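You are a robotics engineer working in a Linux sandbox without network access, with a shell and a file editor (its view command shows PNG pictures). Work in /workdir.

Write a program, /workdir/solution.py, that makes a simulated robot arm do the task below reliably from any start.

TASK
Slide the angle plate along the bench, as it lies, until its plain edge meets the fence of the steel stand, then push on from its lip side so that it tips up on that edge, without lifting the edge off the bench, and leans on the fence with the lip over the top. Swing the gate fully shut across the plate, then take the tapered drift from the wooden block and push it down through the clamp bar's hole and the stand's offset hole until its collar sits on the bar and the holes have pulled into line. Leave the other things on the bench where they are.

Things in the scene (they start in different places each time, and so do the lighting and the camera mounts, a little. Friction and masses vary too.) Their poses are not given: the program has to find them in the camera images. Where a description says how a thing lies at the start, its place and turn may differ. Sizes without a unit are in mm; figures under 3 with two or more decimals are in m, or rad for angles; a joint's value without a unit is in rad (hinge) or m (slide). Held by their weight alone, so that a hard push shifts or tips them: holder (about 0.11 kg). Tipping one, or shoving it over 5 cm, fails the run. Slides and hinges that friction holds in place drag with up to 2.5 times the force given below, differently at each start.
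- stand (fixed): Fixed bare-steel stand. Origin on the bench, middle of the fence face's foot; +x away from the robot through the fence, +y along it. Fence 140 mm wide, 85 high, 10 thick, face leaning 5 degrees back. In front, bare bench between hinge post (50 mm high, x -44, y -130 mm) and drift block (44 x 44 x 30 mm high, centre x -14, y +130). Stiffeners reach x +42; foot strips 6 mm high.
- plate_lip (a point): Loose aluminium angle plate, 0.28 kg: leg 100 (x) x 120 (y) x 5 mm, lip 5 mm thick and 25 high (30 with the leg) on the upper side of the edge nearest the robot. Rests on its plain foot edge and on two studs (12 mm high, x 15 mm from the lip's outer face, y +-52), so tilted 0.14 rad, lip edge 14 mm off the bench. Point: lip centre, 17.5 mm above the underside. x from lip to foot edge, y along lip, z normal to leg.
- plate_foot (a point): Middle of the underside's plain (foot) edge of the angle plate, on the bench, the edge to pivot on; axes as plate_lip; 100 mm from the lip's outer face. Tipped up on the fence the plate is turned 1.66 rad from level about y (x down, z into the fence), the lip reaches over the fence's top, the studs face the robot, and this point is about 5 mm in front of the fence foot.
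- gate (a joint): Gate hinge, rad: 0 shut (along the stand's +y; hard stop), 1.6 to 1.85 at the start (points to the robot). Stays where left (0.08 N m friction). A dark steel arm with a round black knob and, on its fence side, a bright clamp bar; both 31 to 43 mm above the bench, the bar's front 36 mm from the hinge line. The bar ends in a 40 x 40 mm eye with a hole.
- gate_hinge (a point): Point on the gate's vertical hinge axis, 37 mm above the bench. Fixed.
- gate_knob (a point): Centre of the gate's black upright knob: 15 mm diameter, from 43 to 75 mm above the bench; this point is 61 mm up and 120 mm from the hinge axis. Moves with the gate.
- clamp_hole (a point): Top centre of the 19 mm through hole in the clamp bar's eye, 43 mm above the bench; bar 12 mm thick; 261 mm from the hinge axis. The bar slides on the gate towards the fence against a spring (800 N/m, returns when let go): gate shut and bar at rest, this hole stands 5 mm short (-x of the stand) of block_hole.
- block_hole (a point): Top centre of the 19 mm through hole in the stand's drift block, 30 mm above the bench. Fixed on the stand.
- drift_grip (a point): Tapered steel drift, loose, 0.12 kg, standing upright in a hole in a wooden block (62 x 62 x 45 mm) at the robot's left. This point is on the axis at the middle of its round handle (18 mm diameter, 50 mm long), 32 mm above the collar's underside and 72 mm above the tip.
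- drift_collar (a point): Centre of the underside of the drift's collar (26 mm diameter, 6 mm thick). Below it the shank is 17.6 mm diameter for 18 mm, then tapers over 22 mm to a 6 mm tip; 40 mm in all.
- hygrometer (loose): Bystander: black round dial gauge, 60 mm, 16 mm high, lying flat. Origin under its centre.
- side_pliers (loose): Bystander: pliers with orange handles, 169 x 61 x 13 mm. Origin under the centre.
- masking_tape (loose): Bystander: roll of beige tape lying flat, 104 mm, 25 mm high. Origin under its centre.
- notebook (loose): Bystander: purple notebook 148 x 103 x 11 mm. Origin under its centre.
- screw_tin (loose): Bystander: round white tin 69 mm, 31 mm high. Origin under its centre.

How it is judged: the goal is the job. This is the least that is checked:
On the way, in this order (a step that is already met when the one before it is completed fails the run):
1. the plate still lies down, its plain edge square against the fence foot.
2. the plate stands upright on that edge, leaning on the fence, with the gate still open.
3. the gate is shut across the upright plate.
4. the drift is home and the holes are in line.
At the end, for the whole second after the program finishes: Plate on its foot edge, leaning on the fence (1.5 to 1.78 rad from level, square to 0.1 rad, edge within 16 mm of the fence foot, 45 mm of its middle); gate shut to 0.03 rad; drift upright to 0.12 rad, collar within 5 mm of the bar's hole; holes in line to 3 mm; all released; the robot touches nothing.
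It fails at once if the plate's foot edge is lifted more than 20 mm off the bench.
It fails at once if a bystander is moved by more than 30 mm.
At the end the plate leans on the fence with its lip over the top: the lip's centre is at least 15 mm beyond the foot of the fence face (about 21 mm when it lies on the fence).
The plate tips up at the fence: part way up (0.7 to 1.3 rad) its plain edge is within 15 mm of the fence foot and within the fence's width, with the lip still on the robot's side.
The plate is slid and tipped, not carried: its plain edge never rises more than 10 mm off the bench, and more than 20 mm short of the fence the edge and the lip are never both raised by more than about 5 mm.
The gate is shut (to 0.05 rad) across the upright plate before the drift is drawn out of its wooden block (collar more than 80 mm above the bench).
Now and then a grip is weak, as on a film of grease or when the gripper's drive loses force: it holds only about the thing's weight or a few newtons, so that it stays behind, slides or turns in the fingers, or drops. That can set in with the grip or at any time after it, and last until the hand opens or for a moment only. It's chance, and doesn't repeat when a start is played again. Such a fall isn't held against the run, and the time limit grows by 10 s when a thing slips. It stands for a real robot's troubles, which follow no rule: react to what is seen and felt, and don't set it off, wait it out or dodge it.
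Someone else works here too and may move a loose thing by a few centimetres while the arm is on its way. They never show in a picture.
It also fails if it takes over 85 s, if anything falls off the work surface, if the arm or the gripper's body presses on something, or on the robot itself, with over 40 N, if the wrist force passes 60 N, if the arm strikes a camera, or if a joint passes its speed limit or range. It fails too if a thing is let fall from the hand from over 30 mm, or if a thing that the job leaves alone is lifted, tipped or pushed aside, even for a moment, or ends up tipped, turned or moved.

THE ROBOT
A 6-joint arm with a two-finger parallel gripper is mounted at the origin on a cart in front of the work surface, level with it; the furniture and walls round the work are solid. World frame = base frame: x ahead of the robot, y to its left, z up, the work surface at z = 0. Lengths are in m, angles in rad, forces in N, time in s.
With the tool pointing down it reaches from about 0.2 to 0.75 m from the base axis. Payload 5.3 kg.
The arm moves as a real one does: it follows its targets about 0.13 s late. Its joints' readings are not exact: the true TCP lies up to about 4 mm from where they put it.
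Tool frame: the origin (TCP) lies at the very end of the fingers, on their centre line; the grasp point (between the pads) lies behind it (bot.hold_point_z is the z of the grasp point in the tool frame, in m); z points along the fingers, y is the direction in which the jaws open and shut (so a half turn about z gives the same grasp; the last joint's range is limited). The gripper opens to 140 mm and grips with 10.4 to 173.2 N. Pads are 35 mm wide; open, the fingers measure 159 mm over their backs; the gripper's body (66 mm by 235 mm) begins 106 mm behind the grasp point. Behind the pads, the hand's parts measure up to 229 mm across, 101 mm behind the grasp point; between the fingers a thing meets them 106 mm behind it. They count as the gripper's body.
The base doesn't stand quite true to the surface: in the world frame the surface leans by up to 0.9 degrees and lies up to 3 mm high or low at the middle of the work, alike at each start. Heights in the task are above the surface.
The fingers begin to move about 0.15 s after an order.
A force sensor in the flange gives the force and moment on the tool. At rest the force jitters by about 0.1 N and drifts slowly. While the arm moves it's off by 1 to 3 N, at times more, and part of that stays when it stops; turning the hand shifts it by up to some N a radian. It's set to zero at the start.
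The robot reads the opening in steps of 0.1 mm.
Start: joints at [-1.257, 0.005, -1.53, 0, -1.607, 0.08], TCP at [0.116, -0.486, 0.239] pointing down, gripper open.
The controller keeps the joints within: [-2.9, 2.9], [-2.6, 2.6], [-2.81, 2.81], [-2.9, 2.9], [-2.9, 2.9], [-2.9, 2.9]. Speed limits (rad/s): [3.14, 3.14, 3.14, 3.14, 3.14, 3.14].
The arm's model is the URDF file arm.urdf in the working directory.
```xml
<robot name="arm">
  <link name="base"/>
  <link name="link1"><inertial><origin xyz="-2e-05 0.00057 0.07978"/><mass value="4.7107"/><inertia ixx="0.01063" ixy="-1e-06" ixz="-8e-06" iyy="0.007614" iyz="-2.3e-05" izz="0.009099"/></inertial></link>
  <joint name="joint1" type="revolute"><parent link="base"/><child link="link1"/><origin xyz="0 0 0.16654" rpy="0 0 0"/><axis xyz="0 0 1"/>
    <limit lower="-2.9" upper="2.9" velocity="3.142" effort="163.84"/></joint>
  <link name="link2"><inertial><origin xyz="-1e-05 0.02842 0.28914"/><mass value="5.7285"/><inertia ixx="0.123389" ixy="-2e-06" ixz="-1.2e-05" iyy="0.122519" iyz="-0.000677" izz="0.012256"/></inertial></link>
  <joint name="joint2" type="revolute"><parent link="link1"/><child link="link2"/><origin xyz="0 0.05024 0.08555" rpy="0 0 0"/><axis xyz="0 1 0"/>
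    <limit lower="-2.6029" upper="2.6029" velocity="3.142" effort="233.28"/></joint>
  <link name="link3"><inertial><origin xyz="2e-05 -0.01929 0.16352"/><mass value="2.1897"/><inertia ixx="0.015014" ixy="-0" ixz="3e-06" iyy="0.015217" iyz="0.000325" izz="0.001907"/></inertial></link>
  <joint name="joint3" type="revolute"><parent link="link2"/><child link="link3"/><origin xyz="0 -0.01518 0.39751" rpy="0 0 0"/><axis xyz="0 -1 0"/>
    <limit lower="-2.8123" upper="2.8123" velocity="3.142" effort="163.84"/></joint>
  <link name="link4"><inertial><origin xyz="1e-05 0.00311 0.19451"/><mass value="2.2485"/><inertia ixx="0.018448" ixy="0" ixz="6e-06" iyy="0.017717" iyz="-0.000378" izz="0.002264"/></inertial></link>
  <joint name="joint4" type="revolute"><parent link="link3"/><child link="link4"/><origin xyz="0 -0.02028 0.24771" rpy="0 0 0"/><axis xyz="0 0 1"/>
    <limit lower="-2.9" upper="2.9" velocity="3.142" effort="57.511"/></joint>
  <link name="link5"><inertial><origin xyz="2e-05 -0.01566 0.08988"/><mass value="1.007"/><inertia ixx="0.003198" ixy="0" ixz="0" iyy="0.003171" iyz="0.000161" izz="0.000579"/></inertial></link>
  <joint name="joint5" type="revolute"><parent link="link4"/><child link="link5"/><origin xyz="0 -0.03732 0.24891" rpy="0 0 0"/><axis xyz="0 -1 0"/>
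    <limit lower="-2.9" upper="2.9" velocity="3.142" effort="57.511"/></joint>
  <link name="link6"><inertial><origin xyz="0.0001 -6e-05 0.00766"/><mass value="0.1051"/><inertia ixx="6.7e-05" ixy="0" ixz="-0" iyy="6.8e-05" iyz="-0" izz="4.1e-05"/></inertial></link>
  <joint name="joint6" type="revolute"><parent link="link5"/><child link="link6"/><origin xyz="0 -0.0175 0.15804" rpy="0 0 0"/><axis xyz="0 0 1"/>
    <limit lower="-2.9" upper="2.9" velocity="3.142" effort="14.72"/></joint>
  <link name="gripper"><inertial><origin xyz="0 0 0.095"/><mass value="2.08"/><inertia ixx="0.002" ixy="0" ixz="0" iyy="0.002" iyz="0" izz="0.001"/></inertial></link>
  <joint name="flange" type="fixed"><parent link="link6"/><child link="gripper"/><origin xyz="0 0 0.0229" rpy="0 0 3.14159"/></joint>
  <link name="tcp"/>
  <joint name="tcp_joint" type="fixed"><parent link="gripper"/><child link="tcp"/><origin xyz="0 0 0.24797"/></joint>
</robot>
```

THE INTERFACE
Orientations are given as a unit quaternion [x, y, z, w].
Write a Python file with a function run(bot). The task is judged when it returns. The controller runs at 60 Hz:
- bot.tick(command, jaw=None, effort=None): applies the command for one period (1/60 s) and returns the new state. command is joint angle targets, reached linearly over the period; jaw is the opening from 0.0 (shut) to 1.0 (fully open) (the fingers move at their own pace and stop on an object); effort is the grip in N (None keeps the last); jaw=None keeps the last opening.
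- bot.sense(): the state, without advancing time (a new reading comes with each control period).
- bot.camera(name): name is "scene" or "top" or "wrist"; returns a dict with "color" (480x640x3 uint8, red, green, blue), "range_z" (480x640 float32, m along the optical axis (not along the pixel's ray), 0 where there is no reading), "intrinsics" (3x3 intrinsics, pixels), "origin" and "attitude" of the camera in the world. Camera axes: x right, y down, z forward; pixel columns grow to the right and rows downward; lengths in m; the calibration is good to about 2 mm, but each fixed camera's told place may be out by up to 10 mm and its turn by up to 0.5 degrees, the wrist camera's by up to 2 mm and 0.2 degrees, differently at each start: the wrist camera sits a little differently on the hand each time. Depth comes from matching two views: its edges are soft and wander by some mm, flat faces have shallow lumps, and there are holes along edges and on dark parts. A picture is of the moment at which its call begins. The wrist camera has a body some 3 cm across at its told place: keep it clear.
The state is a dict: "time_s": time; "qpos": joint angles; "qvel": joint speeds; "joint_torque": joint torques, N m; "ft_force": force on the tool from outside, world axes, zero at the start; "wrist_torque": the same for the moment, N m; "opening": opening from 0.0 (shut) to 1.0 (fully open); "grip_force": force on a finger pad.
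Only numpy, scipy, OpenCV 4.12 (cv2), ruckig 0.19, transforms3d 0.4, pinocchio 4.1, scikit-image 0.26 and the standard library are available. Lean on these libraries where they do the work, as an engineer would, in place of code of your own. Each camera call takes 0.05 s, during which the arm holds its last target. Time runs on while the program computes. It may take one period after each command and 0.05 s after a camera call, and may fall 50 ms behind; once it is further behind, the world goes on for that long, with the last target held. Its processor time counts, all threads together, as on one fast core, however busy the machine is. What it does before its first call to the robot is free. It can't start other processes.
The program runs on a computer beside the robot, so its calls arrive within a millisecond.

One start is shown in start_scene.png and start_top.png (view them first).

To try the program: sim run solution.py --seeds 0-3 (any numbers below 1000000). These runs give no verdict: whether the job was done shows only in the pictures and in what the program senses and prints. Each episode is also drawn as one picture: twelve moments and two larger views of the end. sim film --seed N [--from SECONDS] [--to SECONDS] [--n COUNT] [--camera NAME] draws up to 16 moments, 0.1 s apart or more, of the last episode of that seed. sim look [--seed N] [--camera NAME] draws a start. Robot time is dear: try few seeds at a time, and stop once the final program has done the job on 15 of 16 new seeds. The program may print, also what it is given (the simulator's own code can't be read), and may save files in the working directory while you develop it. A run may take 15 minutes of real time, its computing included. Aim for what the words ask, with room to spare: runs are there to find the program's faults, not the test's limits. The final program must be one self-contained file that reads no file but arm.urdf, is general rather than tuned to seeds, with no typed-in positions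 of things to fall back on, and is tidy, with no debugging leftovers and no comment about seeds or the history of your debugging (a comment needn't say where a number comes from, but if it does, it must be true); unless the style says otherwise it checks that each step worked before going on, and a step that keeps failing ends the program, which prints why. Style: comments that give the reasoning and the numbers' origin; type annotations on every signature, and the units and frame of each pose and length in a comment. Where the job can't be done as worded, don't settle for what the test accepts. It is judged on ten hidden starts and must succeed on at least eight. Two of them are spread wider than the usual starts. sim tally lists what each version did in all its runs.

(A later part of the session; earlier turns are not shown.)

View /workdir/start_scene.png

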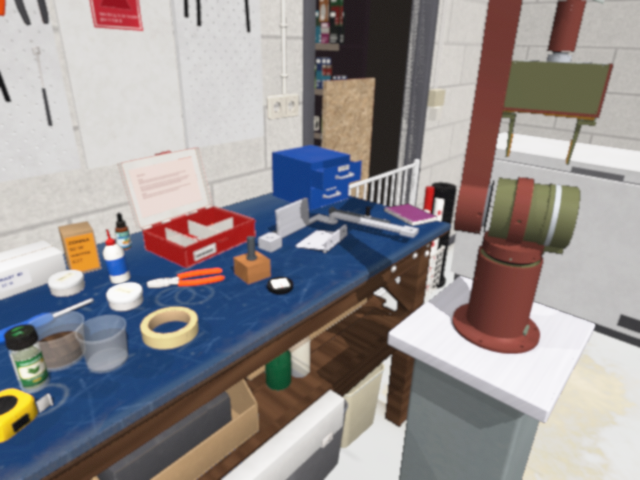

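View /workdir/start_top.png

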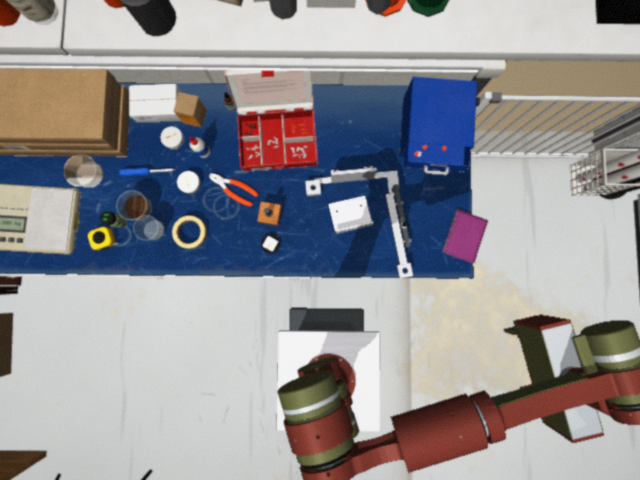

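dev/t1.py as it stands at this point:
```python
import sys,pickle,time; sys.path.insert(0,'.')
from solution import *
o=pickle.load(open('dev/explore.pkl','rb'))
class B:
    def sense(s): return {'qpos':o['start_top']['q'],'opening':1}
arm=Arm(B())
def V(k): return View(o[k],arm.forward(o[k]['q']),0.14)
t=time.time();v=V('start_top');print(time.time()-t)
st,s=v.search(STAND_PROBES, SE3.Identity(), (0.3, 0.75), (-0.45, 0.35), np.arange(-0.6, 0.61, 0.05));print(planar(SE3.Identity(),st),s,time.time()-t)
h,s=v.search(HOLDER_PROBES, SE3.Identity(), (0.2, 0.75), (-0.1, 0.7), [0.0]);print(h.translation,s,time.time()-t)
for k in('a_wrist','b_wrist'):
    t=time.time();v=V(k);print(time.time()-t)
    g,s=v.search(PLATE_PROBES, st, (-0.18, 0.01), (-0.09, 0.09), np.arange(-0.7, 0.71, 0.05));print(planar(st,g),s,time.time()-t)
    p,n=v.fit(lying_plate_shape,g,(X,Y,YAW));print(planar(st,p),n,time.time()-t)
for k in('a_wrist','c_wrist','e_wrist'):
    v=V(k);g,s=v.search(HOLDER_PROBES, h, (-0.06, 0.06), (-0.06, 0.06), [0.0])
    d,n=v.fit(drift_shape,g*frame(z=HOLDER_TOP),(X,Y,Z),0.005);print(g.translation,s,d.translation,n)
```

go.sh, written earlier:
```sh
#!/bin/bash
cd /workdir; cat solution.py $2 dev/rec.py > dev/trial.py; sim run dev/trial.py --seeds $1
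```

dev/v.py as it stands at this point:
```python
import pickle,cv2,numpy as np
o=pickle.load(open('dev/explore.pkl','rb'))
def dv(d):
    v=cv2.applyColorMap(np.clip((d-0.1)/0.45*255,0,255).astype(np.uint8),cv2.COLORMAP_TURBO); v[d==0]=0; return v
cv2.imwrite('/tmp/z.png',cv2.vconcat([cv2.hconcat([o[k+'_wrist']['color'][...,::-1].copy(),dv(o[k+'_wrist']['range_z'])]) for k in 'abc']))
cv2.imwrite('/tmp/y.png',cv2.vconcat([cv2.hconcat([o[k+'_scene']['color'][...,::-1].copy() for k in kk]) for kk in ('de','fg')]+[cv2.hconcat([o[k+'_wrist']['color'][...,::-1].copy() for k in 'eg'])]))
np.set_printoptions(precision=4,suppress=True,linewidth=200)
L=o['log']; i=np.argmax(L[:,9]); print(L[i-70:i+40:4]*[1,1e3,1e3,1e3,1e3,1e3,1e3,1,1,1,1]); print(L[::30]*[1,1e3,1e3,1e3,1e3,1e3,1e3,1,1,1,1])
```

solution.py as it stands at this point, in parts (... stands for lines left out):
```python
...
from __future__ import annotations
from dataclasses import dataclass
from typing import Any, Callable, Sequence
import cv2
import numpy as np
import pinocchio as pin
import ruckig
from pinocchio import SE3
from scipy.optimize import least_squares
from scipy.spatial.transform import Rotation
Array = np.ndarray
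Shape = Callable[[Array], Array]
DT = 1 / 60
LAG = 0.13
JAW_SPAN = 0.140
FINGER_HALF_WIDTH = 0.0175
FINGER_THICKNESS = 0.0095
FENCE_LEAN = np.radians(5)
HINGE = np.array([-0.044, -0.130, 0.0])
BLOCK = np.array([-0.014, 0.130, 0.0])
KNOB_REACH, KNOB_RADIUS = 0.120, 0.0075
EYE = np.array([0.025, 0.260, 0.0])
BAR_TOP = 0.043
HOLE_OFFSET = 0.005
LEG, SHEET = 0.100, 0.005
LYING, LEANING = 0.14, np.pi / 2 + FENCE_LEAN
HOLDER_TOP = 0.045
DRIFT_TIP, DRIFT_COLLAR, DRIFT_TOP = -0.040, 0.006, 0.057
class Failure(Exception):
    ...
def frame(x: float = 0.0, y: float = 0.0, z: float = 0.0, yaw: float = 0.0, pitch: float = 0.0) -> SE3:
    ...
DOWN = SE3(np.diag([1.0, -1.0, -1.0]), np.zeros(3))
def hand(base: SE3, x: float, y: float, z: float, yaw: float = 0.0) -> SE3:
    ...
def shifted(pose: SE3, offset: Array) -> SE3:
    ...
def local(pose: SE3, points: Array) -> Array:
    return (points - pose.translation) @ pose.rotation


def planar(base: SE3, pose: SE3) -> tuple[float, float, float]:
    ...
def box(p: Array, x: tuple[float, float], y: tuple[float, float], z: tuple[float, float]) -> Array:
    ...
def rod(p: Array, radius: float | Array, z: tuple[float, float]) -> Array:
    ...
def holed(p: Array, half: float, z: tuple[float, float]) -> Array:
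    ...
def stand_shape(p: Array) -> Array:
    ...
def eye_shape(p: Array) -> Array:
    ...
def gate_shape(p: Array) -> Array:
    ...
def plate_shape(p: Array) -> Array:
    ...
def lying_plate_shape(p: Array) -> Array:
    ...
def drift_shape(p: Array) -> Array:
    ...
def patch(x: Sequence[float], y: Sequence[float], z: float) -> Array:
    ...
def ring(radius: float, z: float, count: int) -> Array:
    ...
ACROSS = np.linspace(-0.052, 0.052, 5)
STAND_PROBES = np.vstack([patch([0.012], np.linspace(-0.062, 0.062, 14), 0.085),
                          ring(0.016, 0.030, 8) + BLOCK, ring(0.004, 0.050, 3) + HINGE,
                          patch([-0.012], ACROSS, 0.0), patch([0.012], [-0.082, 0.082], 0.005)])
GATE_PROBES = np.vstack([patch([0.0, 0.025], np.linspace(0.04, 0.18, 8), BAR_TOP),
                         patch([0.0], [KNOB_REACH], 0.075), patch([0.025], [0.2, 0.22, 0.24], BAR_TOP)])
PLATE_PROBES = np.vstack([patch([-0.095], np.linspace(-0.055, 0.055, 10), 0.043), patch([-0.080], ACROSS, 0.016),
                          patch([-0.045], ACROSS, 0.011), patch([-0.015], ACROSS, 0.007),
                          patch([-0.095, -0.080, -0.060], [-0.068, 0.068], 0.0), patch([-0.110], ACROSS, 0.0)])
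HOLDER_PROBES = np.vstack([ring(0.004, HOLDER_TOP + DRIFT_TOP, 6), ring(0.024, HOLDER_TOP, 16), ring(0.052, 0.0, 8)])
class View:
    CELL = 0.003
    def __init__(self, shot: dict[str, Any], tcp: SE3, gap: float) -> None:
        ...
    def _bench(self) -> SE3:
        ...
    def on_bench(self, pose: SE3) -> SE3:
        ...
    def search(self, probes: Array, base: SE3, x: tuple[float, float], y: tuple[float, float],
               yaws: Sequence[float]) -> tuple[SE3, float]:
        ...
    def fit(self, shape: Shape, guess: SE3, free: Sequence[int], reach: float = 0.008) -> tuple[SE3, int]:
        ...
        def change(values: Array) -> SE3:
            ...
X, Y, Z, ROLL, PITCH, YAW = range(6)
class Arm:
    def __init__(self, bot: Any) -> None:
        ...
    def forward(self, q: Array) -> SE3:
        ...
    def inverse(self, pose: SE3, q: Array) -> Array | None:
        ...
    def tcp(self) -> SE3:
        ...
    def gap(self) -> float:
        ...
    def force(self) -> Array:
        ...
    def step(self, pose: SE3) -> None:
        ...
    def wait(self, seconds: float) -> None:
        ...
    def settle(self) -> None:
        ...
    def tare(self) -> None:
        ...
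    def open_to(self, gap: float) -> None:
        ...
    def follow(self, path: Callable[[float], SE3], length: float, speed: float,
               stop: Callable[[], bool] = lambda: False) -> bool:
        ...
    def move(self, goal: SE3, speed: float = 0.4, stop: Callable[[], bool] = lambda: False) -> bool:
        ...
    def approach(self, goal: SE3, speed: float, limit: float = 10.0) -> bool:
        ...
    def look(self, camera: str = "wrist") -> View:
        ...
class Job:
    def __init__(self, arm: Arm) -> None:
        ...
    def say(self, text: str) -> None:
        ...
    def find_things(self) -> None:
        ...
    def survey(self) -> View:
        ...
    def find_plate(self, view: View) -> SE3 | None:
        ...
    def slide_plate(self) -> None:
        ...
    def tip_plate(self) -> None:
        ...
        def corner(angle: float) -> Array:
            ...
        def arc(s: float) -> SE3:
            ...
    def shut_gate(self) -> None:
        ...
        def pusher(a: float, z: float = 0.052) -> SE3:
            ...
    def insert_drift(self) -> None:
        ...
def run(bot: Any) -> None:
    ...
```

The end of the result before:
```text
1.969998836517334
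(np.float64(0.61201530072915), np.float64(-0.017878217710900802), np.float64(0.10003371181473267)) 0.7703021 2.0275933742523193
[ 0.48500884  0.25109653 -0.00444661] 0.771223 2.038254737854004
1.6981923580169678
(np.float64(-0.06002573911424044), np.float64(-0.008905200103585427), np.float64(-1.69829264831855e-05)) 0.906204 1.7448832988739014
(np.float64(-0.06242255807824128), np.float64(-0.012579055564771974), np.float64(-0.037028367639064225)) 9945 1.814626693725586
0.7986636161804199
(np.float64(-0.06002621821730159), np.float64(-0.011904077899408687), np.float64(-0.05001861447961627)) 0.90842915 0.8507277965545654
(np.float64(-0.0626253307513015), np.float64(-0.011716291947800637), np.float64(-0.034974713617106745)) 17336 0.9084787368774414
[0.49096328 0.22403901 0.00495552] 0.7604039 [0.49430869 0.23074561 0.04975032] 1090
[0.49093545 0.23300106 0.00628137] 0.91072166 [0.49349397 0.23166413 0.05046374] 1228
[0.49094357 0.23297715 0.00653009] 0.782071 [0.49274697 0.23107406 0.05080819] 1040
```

```bash
cd /workdir; cat >> dev/t1.py <<'EOF'
import cProfile
t=time.process_time()
cProfile.run("V('a_wrist')",sort='tottime')
print('cpu',time.process_time()-t)
EOF
python3 dev/t1.py | sed -n '1p;11,24p;$p'; OPENBLAS_NUM_THREADS=1 python3 dev/t1.py | sed -n '1p;11,24p;$p'
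```

```text
1.1370375156402588
[0.49093545 0.23300106 0.00628137] 0.91072166 [0.49349397 0.23166413 0.05046374] 1228
[0.49094357 0.23297715 0.00653009] 0.782071 [0.49274697 0.23107406 0.05080819] 1040
         363 function calls in 0.270 seconds

   Ordered by: internal time

   ncalls  tottime  percall  cumtime  percall filename:lineno(function)
        2    0.238    0.119    0.238    0.119 solution.py:56(local)
        1    0.019    0.019    0.269    0.269 solution.py:135(__init__)
        1    0.004    0.004    0.006    0.006 solution.py:151(_bench)
        2    0.004    0.002    0.004    0.002 _index_tricks_impl.py:344(__getitem__)
        1    0.002    0.002    0.002    0.002 {method 'nonzero' of 'numpy.ndarray' objects}
        5    0.001    0.000    0.001    0.000 _linalg.py:2442(lstsq)
        1    0.000    0.000    0.269    0.269 <string>:1(<module>)
cpu 0.9043852670000003
0.04249906539916992
[0.49093545 0.23300106 0.00628137] 0.91072166 [0.49349397 0.23166413 0.05046374] 1228
[0.49094357 0.23297715 0.00653009] 0.782071 [0.49274697 0.23107406 0.05080819] 1040
         363 function calls in 0.038 seconds

   Ordered by: internal time

   ncalls  tottime  percall  cumtime  percall filename:lineno(function)
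        1    0.017    0.017    0.038    0.038 solution.py:135(__init__)
        2    0.010    0.005    0.010    0.005 solution.py:56(local)
        1    0.004    0.004    0.006    0.006 solution.py:151(_bench)
        2    0.003    0.002    0.004    0.002 _index_tricks_impl.py:344(__getitem__)
        1    0.002    0.002    0.002    0.002 {method 'nonzero' of 'numpy.ndarray' objects}
        5    0.001    0.000    0.001    0.000 _linalg.py:2442(lstsq)
       14    0.000    0.000    0.000    0.000 {built-in method numpy.array}
cpu 0.04218258999999991
```

```bash
cd /workdir; sed -i 's|    return (points - pose.translation) @ pose.rotation|    return np.einsum("...i,ij->...j", points - pose.translation, pose.rotation)|' solution.py; python3 dev/t1.py | sed -n '1,9p;$p'; dev/go.sh 1
```

```text
1.1298441886901855
(np.float64(0.61201530072915), np.float64(-0.017878217710900802), np.float64(0.10003371181473267)) 0.7703021 1.1523370742797852
[ 0.48500884  0.25109653 -0.00444661] 0.771223 1.1590311527252197
0.793292760848999
(np.float64(-0.06002573911424044), np.float64(-0.008905200103585427), np.float64(-1.6982926483185483e-05)) 0.906204 0.8178365230560303
(np.float64(-0.06242255807770483), np.float64(-0.012579055559285913), np.float64(-0.03702836753415925)) 9945 0.8775854110717773
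0.40253615379333496
(np.float64(-0.06002621821730159), np.float64(-0.011904077899408687), np.float64(-0.05001861447961627)) 0.90842915 0.4324789047241211
(np.float64(-0.06262533075128368), np.float64(-0.01171629195023723), np.float64(-0.03497471366828007)) 17336 0.48398542404174805
cpu 0.04776232500000033
seed 1: ran (43.38 s, 2.93 s of it while the program computed)
  peaks (forces smoothed over 0.04 s; joint_speed as a share of its limit): {'wrist_N': 18.94, 'joint_speed': 0.5}
  printed:
      0.2 s  stand [ 0.612 -0.018  0.1  ] 0.75 holder [ 0.488  0.248 -0.004] 0.75
      4.1 s  stand [ 0.619  -0.0344  0.1   ] 0.91 10005
      4.1 s  plate [-0.0678  0.0053 -0.0348] 0.81 12402
      5.5 s  plate [-0.068   0.0056 -0.0347] 0.89 27876
      9.9 s  fence felt [-0.1151 -0.0009  0.0218] [-6.4  0.3  4.4]
     10.7 s  plate [-0.0004 -0.0002  0.0037] 0.82 40681
     13.2 s  fence felt [-0.1164 -0.0003  0.0038] [-5.  -0.3  2.1]
     17.5 s  tipped True [-0.0181 -0.0001  0.0794] [ 0.2  0.2 -0.4] [-0.0008 -0.0001  0.0001]
     19.5 s  upright [-0.0047  0.0012 -0.    ] [-0.08  -0.    -0.997] 10165
     19.5 s  gate 1.740 0.77 7596
     25.9 s  stop felt True [-0.0619 -0.0108  0.0519] [-5.6  2.1  3.5]
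     29.0 s  gate 0.001 14623 eye [-0.0197  0.1306  0.0007] 9475
     30.5 s  drift [0.493  0.2324 0.0504] 0.85 1504
     32.4 s  drift [0.493  0.2325 0.0505] 3016
     33.5 s  gap 0.0170 60.0
     34.7 s  held [-0.0001 -0.0005  0.0101] [-0.008  0.    -1.   ] 2025 [ 0.47 -0.3  -0.98]
     36.1 s  held [-0.     -0.0005  0.0102] [-0.009  0.    -1.   ] 2009 eye [-0.0191  0.131   0.0007] 7008
     40.1 s  seated [0.0044 0.0007 0.039 ] [0.0041 0.0007 0.0413] [-1.5 -2.2 18.1]
     41.8 s  home [0.0045 0.     0.0422] [-0.066  0.007  0.998] 1644 eye [ 0.003 -0.     0.   ]
    dev/rec_18052.pkl
seed 1 drawn, picture: /workdir/pics/film_2_1.png
1 run
```

View /workdir/pics/film_2_1.png

```bash
cd /workdir; cat > dev/show.py <<'EOF'
import sys,pickle; sys.path.insert(0,'.')
from solution import *
np.set_printoptions(precision=1,suppress=True,linewidth=200)
log,shots=pickle.load(open(sys.argv[1],'rb'))
class B:
    def sense(s): return log[0][2]
arm=Arm(B())
if len(sys.argv)>2:
    a,b,st=float(sys.argv[2]),float(sys.argv[3]),int(sys.argv[4])
    for c,j,r in [l for l in log if a<=l[2]['time_s']<=b][::st]:
        print('%.2f'%r['time_s'],arm.forward(c).translation*1e3,arm.forward(r['qpos']).translation*1e3,r['ft_force'],r['wrist_torque']*100,'%.1f %.1f'%(r['opening']*140,r['grip_force']))
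else:
    ims=[]
    for n,s,c in shots:
        im=c['color'][...,::-1].copy(); cv2.putText(im,'%.1f'%s['time_s'],(10,470),0,1.2,(0,255,255),2); ims.append(cv2.resize(im,(480,360),interpolation=cv2.INTER_AREA))
    while len(ims)%4: ims.append(ims[0]*0)
    cv2.imwrite('/tmp/z.png',cv2.vconcat([cv2.hconcat(ims[i:i+4]) for i in range(0,len(ims),4)]))
EOF
python3 dev/show.py dev/rec_18052.pkl; python3 dev/show.py dev/rec_18052.pkl 7 18 8;  python3 dev/show.py dev/rec_18052.pkl 32.4 41 8
```

View /tmp/z.png

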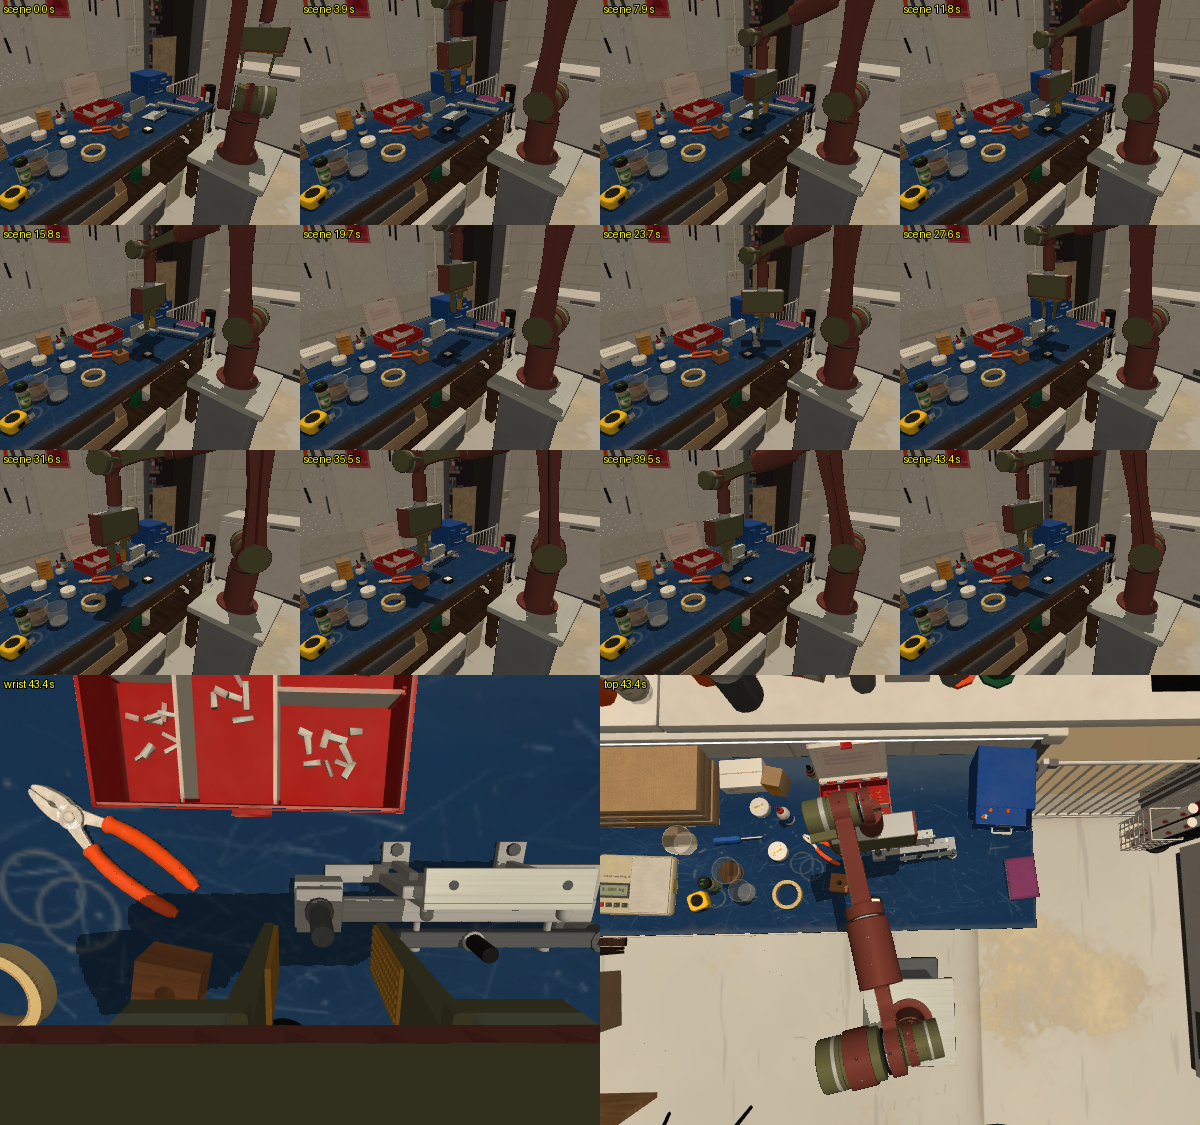

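```text
7.01 [428.4 -43.7  25.2] [427.1 -44.8  25.4] [1.5 6.  0.2] [ 3.6 -0.8 11. ] 85.0 0.0
7.14 [433.4 -43.4  25.3] [426.5 -44.3  23.2] [1.1 6.4 0.3] [ 1.  -1.9  9.8] 85.0 0.0
7.28 [435.4 -43.3  25.3] [429.6 -43.7  22.5] [ 1.7  5.6 -0.3] [ 3.  -6.7  8.8] 85.0 0.0
7.41 [437.6 -43.4  25.3] [433.5 -43.4  23.7] [1.  5.8 0.2] [ 2.6 -2.9 10.2] 85.0 0.0
7.54 [444.  -43.7  25.3] [437.7 -43.4  24.5] [-0.8  6.1 -0.3] [ 1.9 24.7 11.7] 85.0 0.3
7.67 [450.6 -44.1  25.3] [444.2 -43.5  25. ] [ 0.7  5.5 -0.4] [ 2.1 13.2 10.3] 85.0 0.3
7.81 [457.1 -44.4  25.3] [450.9 -43.6  25.2] [0.3 6.5 0.1] [ 1.4 12.9  9.9] 85.0 0.2
7.94 [463.7 -44.8  25.4] [458.2 -43.7  25.3] [0.9 5.9 0.4] [ 2.7 14.3 10.9] 85.0 0.2
8.07 [470.2 -45.2  25.4] [464.9 -43.8  25.4] [-0.2  6.8 -0.1] [ 3.  14.  11.7] 85.0 0.3
8.21 [476.8 -45.5  25.4] [471.7 -43.9  25.4] [ 0.4  6.9 -1.1] [ 3.1 13.5 11.3] 85.0 0.2
8.34 [483.3 -45.9  25.5] [478.5 -44.6  25.5] [ 0.6  5.9 -0.5] [ 3.8 14.5 11.7] 85.0 0.2
8.47 [489.9 -46.2  25.5] [485.4 -45.4  25.5] [ 0.6  6.5 -0.9] [ 3.8 14.  12.9] 85.0 0.2
8.61 [496.2 -46.6  25.5] [492.4 -46.2  25.5] [ 0.3  7.  -0.7] [ 2.6 14.5 12.2] 85.0 0.2
8.74 [498.  -46.7  25.5] [498.5 -46.7  25.6] [ 1.4  6.1 -0.5] [ 3.2  3.2 12.2] 85.0 0.2
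8.88 [498.8 -46.6  25.5] [499.1 -46.8  25.6] [0.8 6.5 0.2] [2.7 0.3 9.4] 85.0 0.0
9.01 [499.8 -46.5  25.5] [499.3 -46.8  25.6] [-0.   6.4  0.3] [ 1.4 17.6 10.2] 85.0 0.4
9.14 [500.9 -46.4  25.5] [500.1 -46.8  25.6] [0.4 6.5 0.6] [ 2.  15.8 11.7] 85.0 0.4
9.28 [501.9 -46.3  25.5] [501.1 -46.8  25.6] [0.2 6.6 0.4] [ 2.9 15.1 10.9] 85.0 0.4
9.41 [503.  -46.2  25.6] [502.1 -46.8  25.6] [0.2 6.7 0.5] [ 1.7 17.  10.3] 85.0 0.4
9.54 [504.1 -46.1  25.6] [503.1 -46.9  25.6] [0.4 6.6 0.6] [ 1.5 17.1 10.4] 85.0 0.4
9.68 [505.1 -46.   25.6] [504.2 -46.9  25.6] [0.6 6.5 0.6] [ 3.6 16.3 11.3] 85.0 0.4
9.81 [506.2 -45.9  25.6] [504.4 -46.9  25.5] [-3.8  6.4  3.7] [  2.7 121.3  15.2] 85.0 2.6
9.94 [506.  -45.9  25.6] [504.5 -46.9  25.3] [-7.4  6.9  6.4] [ 13.3 210.   24.8] 85.0 4.5
10.07 [500.4 -46.9  25.4] [504.5 -46.9  25.3] [-7.1  6.7  6.4] [ 12.6 203.2  23.3] 85.0 4.3
10.21 [496.5 -47.7  25.4] [501.6 -46.8  24.9] [1.7 6.2 0.5] [ 4.  -3.1 10.6] 85.0 0.0
10.34 [496.5 -47.7  25.4] [497.3 -46.7  24.5] [1.7 6.2 0. ] [ 2.5 -0.4 11.5] 85.0 0.0
10.47 [496.5 -47.7  25.4] [496.1 -46.7  24.8] [ 1.9  6.4 -0. ] [ 3.3 -3.1 10.7] 74.8 0.0
10.61 [496.5 -47.7  25.4] [495.7 -46.7  25.2] [ 2.   7.4 -0.1] [13.7 -3.6  9.7] 52.1 0.0
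11.05 [496.5 -47.7  25.4] [496.4 -47.7  25.4] [ 1.7  6.7 -0. ] [ 3.3 -2.3 12.3] 50.0 0.0
11.18 [496.5 -47.7  25.4] [496.4 -47.7  25.4] [ 1.8  6.5 -0.1] [ 3.8 -2.2 13.1] 50.0 0.0
11.32 [496.6 -47.6  23. ] [496.6 -47.7  25.3] [1.7 6.8 0.4] [ 4.2 -1.7 11.5] 50.0 0.0
11.45 [496.8 -47.4  19. ] [497.4 -47.8  23.9] [1.6 6.1 0.1] [ 2.3 -2.8  9.5] 50.0 0.0
11.58 [497.  -47.2  15. ] [498.4 -47.8  21.8] [1.4 6.4 0.8] [ 1.8 -1.4 10.6] 50.0 0.0
11.72 [497.2 -47.   11. ] [498.3 -47.8  17.2] [1.4 5.7 0.5] [ 3.7 -1.  10.9] 50.0 0.0
11.85 [497.4 -46.8   7.7] [497.8 -47.8  12. ] [1.1 6.  0.9] [ 3.2 -2.9  8.4] 50.0 0.0
11.98 [497.4 -46.8   7.6] [497.4 -47.8   8.4] [ 1.7  5.9 -0. ] [ 1.7 -2.   9.7] 50.0 0.0
12.12 [497.4 -46.8   7.6] [497.4 -47.8   7.8] [1.5 6.2 0.4] [ 3.2 -2.5 10.8] 50.0 0.0
12.25 [498.  -46.7   7.6] [497.3 -47.8   7.5] [1.6 6.4 0.6] [ 2.7 -3.5 10.3] 50.0 0.0
12.38 [498.8 -46.6   7.6] [496.9 -47.8   6.8] [1.5 6.1 0.3] [ 1.3 -2.5  9.7] 50.0 0.0
12.52 [499.6 -46.6   7.6] [496.5 -47.5   5.8] [1.2 6.5 1.2] [ 3.6 -3.8 11.1] 50.0 0.0
12.65 [500.4 -46.5   7.6] [496.6 -47.    5.2] [1.2 6.6 0.6] [ 2.8 -0.1 10.6] 50.0 0.0
12.78 [501.2 -46.4   7.6] [498.9 -46.7   6.3] [0.9 6.3 0.3] [ 3.2 -3.1  9.6] 50.0 0.0
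12.92 [502.  -46.3   7.6] [500.9 -46.5   7. ] [1.4 6.4 0.4] [ 2.5 -2.2 11. ] 50.0 0.0
13.05 [502.8 -46.2   7.6] [502.3 -46.4   7.4] [0.9 6.3 0.3] [ 3.2 -1.6 10.5] 50.0 0.0
13.18 [503.6 -46.2   7.6] [503.1 -46.4   7.4] [-2.5  6.1  1.4] [-3.6 89.6 11.2] 50.0 1.8
13.32 [503.7 -46.1   7.6] [503.3 -46.4   7.1] [-10.    6.3   7.7] [  1.6 271.9  12.5] 50.0 5.5
13.45 [503.4 -46.2   7.7] [503.3 -46.4   7.1] [-10.4   5.9   8.2] [  2.1 285.8  13.8] 50.0 5.8
13.58 [503.  -46.2   7.8] [503.3 -46.4   7.1] [-10.7   6.1   8.2] [  2.6 285.2  13.4] 50.0 5.8
13.72 [502.9 -46.3  11.1] [503.2 -46.4   7.1] [-7.5  5.9  6.7] [ -0.7 200.5  12.7] 50.0 4.1
13.85 [503.7 -46.2  16.2] [503.1 -46.4   8.3] [-0.7  6.2 -2.6] [-7.9 53.4  9.8] 50.0 1.0
13.98 [505.  -46.1  21.2] [503.1 -46.3  12.6] [-0.7  6.4 -1.8] [-2.7 53.  10.8] 50.0 0.9
14.12 [506.6 -46.   26.1] [504.1 -46.3  19. ] [-2.9  6.2 -1.5] [  2.5 119.   13.2] 50.0 2.2
14.25 [508.3 -45.8  31. ] [505.4 -46.2  25. ] [-5.6  4.9  0.6] [-27.7 180.2  10.2] 50.0 3.5
14.38 [510.1 -45.7  35.8] [506.8 -46.   30.1] [-7.1  4.6  0.6] [-36.3 210.3  11.3] 50.0 4.1
14.52 [512.1 -45.5  40.5] [508.4 -45.9  34.9] [-8.   5.2  1. ] [-38.  232.6  11.1] 50.0 4.5
14.65 [514.3 -45.3  45.1] [510.3 -45.7  39.8] [-8.3  4.5  2. ] [-35.8 248.6  12.2] 50.0 4.8
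14.78 [516.7 -45.1  49.6] [512.7 -45.5  45. ] [-8.5  4.6  2.7] [-30.7 257.5  11.7] 50.0 5.0
14.92 [519.3 -44.9  54. ] [515.7 -45.3  50.5] [-8.5  5.6  3.5] [-21.1 244.6  12.1] 50.0 4.8
15.05 [522.1 -44.6  58.2] [519.4 -45.   56.4] [-6.9  6.   3.2] [ -8.6 200.7  12.3] 50.0 3.9
15.18 [525.3 -44.3  62.2] [523.9 -44.6  62.7] [-3.6  6.1  1.4] [  4.4 117.3  13. ] 50.0 2.2
15.32 [528.9 -44.   65.8] [527.6 -44.3  66.9] [-3.5  6.3  2.2] [ -4.3 121.5  11.9] 50.0 2.4
15.45 [532.5 -43.6  69.4] [530.  -44.   69.2] [-6.2  5.1  5. ] [-18.6 177.2  10.4] 50.0 3.5
15.58 [536.2 -43.3  72.8] [533.5 -43.7  72.6] [-6.2  5.1  5.2] [-12.9 172.3  12.5] 50.0 3.4
15.72 [540.2 -42.9  76. ] [537.6 -43.3  76.2] [-4.7  6.   4.9] [ -8.1 143.8  12.5] 50.0 2.9
15.85 [544.3 -42.5  78.9] [542.  -42.9  79.4] [-3.4  5.9  4.6] [ -6.4 106.2  11. ] 50.0 2.2
15.98 [548.7 -42.1  81.5] [546.2 -42.4  81.5] [-1.6  5.7  2.6] [-8.1 63.7  9.8] 50.0 1.3
16.12 [553.2 -41.6  83.2] [550.  -42.   82.8] [-1.2  5.6  1.4] [-5.7 46.9  9.9] 50.0 1.0
16.25 [557.8 -41.2  83.2] [554.3 -41.5  83.5] [-0.6  6.3  1.2] [-1.9 34.  12. ] 50.0 0.7
16.38 [562.5 -40.7  83.2] [558.7 -41.   83.2] [0.  6.1 1.1] [-0.1 25.1  8.8] 50.0 0.6
16.52 [567.4 -40.2  83.3] [563.3 -40.6  83.2] [-0.3  6.2  0.7] [-1.1 18.5  9.9] 50.0 0.4
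16.65 [572.3 -39.7  83.3] [568.1 -40.1  83.2] [0.3 6.3 0.8] [ 1.2 12.1 10.1] 50.0 0.3
16.78 [577.3 -39.2  83.3] [573.  -39.6  83.3] [0.4 6.2 0.2] [ 1.1  8.9 11.2] 50.0 0.2
16.92 [582.3 -38.7  83.4] [578.  -39.1  83.3] [1.1 6.1 0.5] [ 1.2  4.5 10.2] 50.0 0.1
17.05 [587.4 -38.2  83.4] [583.1 -38.6  83.3] [1.  6.3 0.2] [1.8 1.9 9.8] 50.0 0.1
17.18 [592.6 -37.7  83.4] [588.2 -38.1  83.4] [ 1.   6.8 -0.2] [ 3.5 -0.3 11.6] 50.0 0.0
17.32 [597.8 -37.2  83.4] [593.3 -37.5  83.4] [ 1.3  6.  -0.5] [ 2.3 -1.5 11. ] 50.0 0.0
17.45 [601.9 -36.8  83.5] [598.4 -37.   83.4] [1.1 6.6 0.5] [ 2.5 -3.4  9.7] 50.0 0.0
17.58 [602.1 -36.7  83.5] [601.7 -36.7  83.4] [ 1.6  6.4 -0.1] [ 3.  -6.  10.5] 50.0 0.0
17.72 [602.1 -36.7  83.5] [602.  -36.7  83.4] [ 1.1  6.5 -0.1] [ 2.4 -1.  10.5] 50.0 0.0
17.85 [599.7 -37.   83.4] [602.  -36.7  83.4] [1.1 6.5 0.1] [ 2.7 -1.8 10.7] 50.0 0.0
17.98 [586.4 -38.3  83.4] [598.9 -36.7  82.5] [ 3.4  6.3 -0.3] [  2.5 -25.8  11.3] 50.0 0.0
32.41 [493.  232.3  60.4] [493.1 232.1  60.5] [1.3 6.6 0.5] [ 3.  -3.1 10.7] 60.0 0.0
32.64 [493.  232.4  60.5] [493.2 232.2  60.5] [1.3 6.6 0.6] [ 1.8 -3.2 11.5] 60.0 0.0
32.77 [493.  232.4  60.5] [493.2 232.2  60.5] [1.1 6.6 0.5] [ 1.8 -2.2 10.7] 60.0 0.0
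32.91 [493.  232.4  60.5] [493.2 232.2  60.5] [1.2 6.4 0.6] [ 2.9 -2.4 11. ] 37.0 0.0
33.04 [493.  232.4  60.5] [493.3 232.1  60.5] [ 1.   6.5 -0.1] [ 6.9  0.5 10.8] 17.0 60.0
33.17 [493.  232.4  60.5] [493.3 232.   60.5] [ 1.1  6.3 -0.1] [ 3.2 -0.8 11.4] 17.0 60.0
33.31 [493.  232.4  60.5] [493.3 232.   60.5] [ 1.2  6.2 -0.2] [ 3.5 -2.1  9.2] 17.0 60.0
33.44 [493.  232.4  60.5] [493.3 232.   60.5] [ 1.2  6.6 -0.4] [ 3.5 -1.9 11.2] 17.0 60.0
33.58 [493.  232.4  60.6] [493.3 232.   60.5] [ 1.1  6.3 -0.1] [ 3.4 -1.1  9.7] 17.0 60.0
33.71 [492.9 232.3  65.1] [493.3 232.   60.5] [ 1.   6.6 -0.3] [ 3.9 -1.1 10.4] 17.0 60.0
33.84 [492.9 232.2  77.6] [491.5 231.   61.2] [ 1.4  6.7 -2.5] [ 2.2 -5.3 10.8] 17.0 60.0
33.98 [492.8 232.1  91. ] [490.3 230.4  72.7] [ 1.7  5.4 -2.6] [ 2.  -2.  10.5] 17.0 60.0
34.11 [492.7 232.  104.3] [491.9 231.3  89.1] [ 0.7  6.3 -1.9] [ 3.4 -3.7 11.3] 17.0 60.0
34.24 [492.6 231.9 117.5] [492.5 231.6 104.6] [ 0.8  6.1 -0.7] [ 3.2 -1.2  9.5] 17.0 60.0
34.38 [492.6 231.8 125.1] [492.8 231.8 118.2] [ 0.9  5.6 -0.5] [ 2.4 -1.7 10.9] 17.0 60.0
34.51 [492.6 231.8 125.5] [492.9 231.9 125. ] [ 1.7  6.5 -0.6] [ 4.  -1.5 11.3] 17.0 60.0
34.64 [492.6 231.8 125.5] [492.6 231.7 125.5] [ 1.5  6.4 -1.2] [ 2.  -1.   9.6] 17.0 60.0
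34.98 [493.4 230.5 125.5] [492.5 231.6 125.5] [ 1.5  6.4 -1.1] [ 2.6 -1.6 10.8] 17.0 60.0
35.11 [500.9 219.3 125.6] [494.  230.7 126.4] [ 0.2  8.2 -1.3] [22.8 13.  10.3] 17.0 60.0
35.24 [517.8 193.9 125.8] [503.5 217.9 129.6] [-0.7  8.  -1.3] [22.9 13.1 11.3] 17.0 60.0
35.38 [539.7 161.1 126. ] [521.4 191.6 130.5] [ 1.3  8.7 -0.8] [10.9  5.1 11.1] 17.0 60.0
35.51 [561.5 128.5 126.2] [543.3 158.9 131. ] [ 2.1  5.2 -0. ] [ 2.3 -2.1  9.8] 17.0 60.0
35.64 [578.  103.7 126.4] [564.5 126.9 131.3] [ 2.4  5.2 -0.7] [-10.9 -11.8  11.1] 17.0 60.0
35.77 [585.   93.3 126.4] [579.6 103.7 131.2] [ 2.6  5.1 -0.6] [-18.1 -16.1  11.9] 17.0 60.0
35.91 [585.7  92.2 126.4] [585.4  93.7 129.6] [ 1.7  5.5 -0.4] [-10.4 -10.3  11. ] 17.0 60.0
36.04 [585.7  92.2 126.4] [586.   91.9 128. ] [ 1.1  6.6 -0.9] [ 2.  -4.7 11.1] 17.0 60.0
36.29 [585.8  92.2 126.1] [585.8  91.6 126.8] [ 1.2  6.9 -0.6] [ 4.  -4.2 12.1] 17.0 60.0
36.42 [586.6  92.4 119.4] [585.7  91.4 126.1] [ 1.6  6.3 -0.2] [ 4.4 -3.9 11.4] 17.0 60.0
36.56 [588.1  92.8 107.8] [587.7  91.9 121.2] [1.7 6.5 0.1] [  2.  -11.7  11.1] 17.0 60.0
36.69 [588.6  93.  103.6] [588.8  92.9 109.5] [ 1.5  5.6 -1. ] [ 3.7 -6.1 10.9] 17.0 60.0
36.83 [588.6  93.  103.6] [588.6  92.9 104.6] [ 1.1  6.2 -1.6] [ 1.3 -3.3 10.7] 17.0 60.0
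36.96 [588.6  93.  103.2] [588.7  92.9 104. ] [ 1.4  6.3 -0.3] [ 2.2 -5.   9.7] 17.0 60.0
37.09 [588.7  93.  100.3] [588.8  93.  103. ] [ 1.3  5.9 -0.3] [ 2.5 -5.1 10. ] 17.0 60.0
37.23 [588.7  93.   97.4] [588.8  92.9 100.3] [ 1.4  6.2 -0.5] [ 1.9 -4.  10.5] 17.0 60.0
37.36 [588.7  93.1  94.5] [588.7  92.9  97.1] [ 1.3  6.7 -0.5] [ 3.  -3.7 11.2] 17.0 60.0
37.49 [588.8  93.1  91.6] [588.7  92.9  94.1] [ 1.7  6.5 -0.7] [ 2.5 -4.5 10.4] 17.0 60.0
37.62 [588.8  93.2  88.6] [588.8  92.9  91.2] [ 1.7  6.5 -0.5] [ 3.  -3.5  9.7] 17.0 60.0
37.76 [588.9  93.2  85.7] [588.9  93.   88.3] [ 1.8  6.2 -1. ] [ 4.2 -3.2 10.5] 17.0 60.0
37.89 [588.9  93.2  82.8] [588.9  93.   85.3] [ 1.4  6.5 -0.3] [ 2.6 -3.7 10.5] 17.0 60.0
38.02 [589.   93.3  79.9] [589.   93.   82.4] [ 1.   6.1 -0.6] [ 3.4 -1.9 11.9] 17.0 60.0
38.16 [589.   93.3  76.9] [588.9  93.   79.5] [ 0.5  6.7 -0.5] [ 8.1 12.9 11.7] 17.0 60.0
38.29 [589.   93.4  74. ] [588.7  93.4  76.5] [ 1.1  6.1 -0.4] [ 7.7 26.6 11.3] 17.0 60.0
38.42 [589.   93.4  71.1] [588.7  93.4  73.5] [ 0.3  6.6 -0.5] [ 8.9 34.7 10.7] 17.0 60.0
38.56 [588.9  93.5  68.2] [588.7  93.4  70.6] [ 0.3  7.1 -0.5] [11.6 36.7 11.7] 17.0 60.0
38.69 [588.9  93.5  65.4] [589.   93.5  67.9] [0.9 7.  0.1] [17.3 15.5 10.8] 17.0 60.0
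38.83 [588.9  93.6  63.2] [589.4  93.5  65.4] [2.3 7.4 1. ] [ 31.1 -22.4   9.5] 17.0 60.0
38.96 [589.   93.7  61.8] [589.8  93.6  63.6] [3.4 7.9 1.8] [ 47.1 -59.8  10. ] 17.0 60.0
39.09 [589.1  93.8  60.7] [590.   93.7  62.2] [4.5 8.7 1.2] [  62.  -105.4    9.4] 17.0 60.0
39.23 [589.4  94.   59.9] [590.1  93.7  61. ] [5.7 9.  1.6] [  76.  -133.1    9.6] 17.0 60.0
39.36 [589.7  94.2  59.1] [590.2  93.7  60.1] [5.4 9.1 1.2] [  76.7 -130.7    9.1] 17.0 60.0
39.49 [590.   94.4  58.3] [590.3  93.7  59.2] [5.3 9.  1.3] [  78.8 -132.6    9.4] 17.0 60.0
39.62 [590.3  94.6  57.5] [590.3  93.9  58.3] [5.9 7.2 1.4] [  29.1 -135.9    9.9] 17.0 60.0
39.76 [590.6  94.6  56.7] [590.3  94.1  57.4] [5.  5.  5.2] [ -40.7 -117.8    8.8] 17.0 60.0
39.89 [590.8  94.5  55.9] [590.4  94.2  57.2] [ 2.8  4.3 11.6] [-61.5 -63.8   9.8] 17.0 60.0
40.02 [590.9  94.3  55.1] [590.4  94.2  57. ] [ 0.8  3.7 16. ] [-65.5  -6.1  10.5] 17.0 60.0
40.16 [590.9  94.2  54.6] [590.5  94.2  56.9] [-0.8  3.8 18.9] [-72.9  43.6  10.1] 17.0 60.0
40.29 [590.9  94.2  54.6] [590.6  94.2  56.9] [-1.6  3.3 19.1] [-78.9  58.3   9.9] 17.0 60.0
40.42 [590.9  94.2  54.6] [590.4  94.3  55.9] [2.5 5.8 0.4] [ -4.9 -12.9  11.1] 23.4 0.0
40.56 [590.9  94.2  54.6] [589.4  94.1  53.9] [1.5 6.1 0.2] [ 4.6 -4.4 10.2] 54.6 0.0
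40.69 [590.9  94.2  54.6] [589.7  94.1  53.6] [1.4 6.3 0.5] [ 3.3 -4.  11.2] 59.7 0.0
40.83 [590.9  94.2  54.6] [589.8  94.1  53.6] [1.7 6.4 0.6] [ 3.1 -4.9 10.2] 60.0 0.0
40.96 [590.9  94.2  57. ] [589.9  94.2  53.6] [1.5 6.4 0.5] [ 2.5 -5.9 10.5] 60.0 0.0
```

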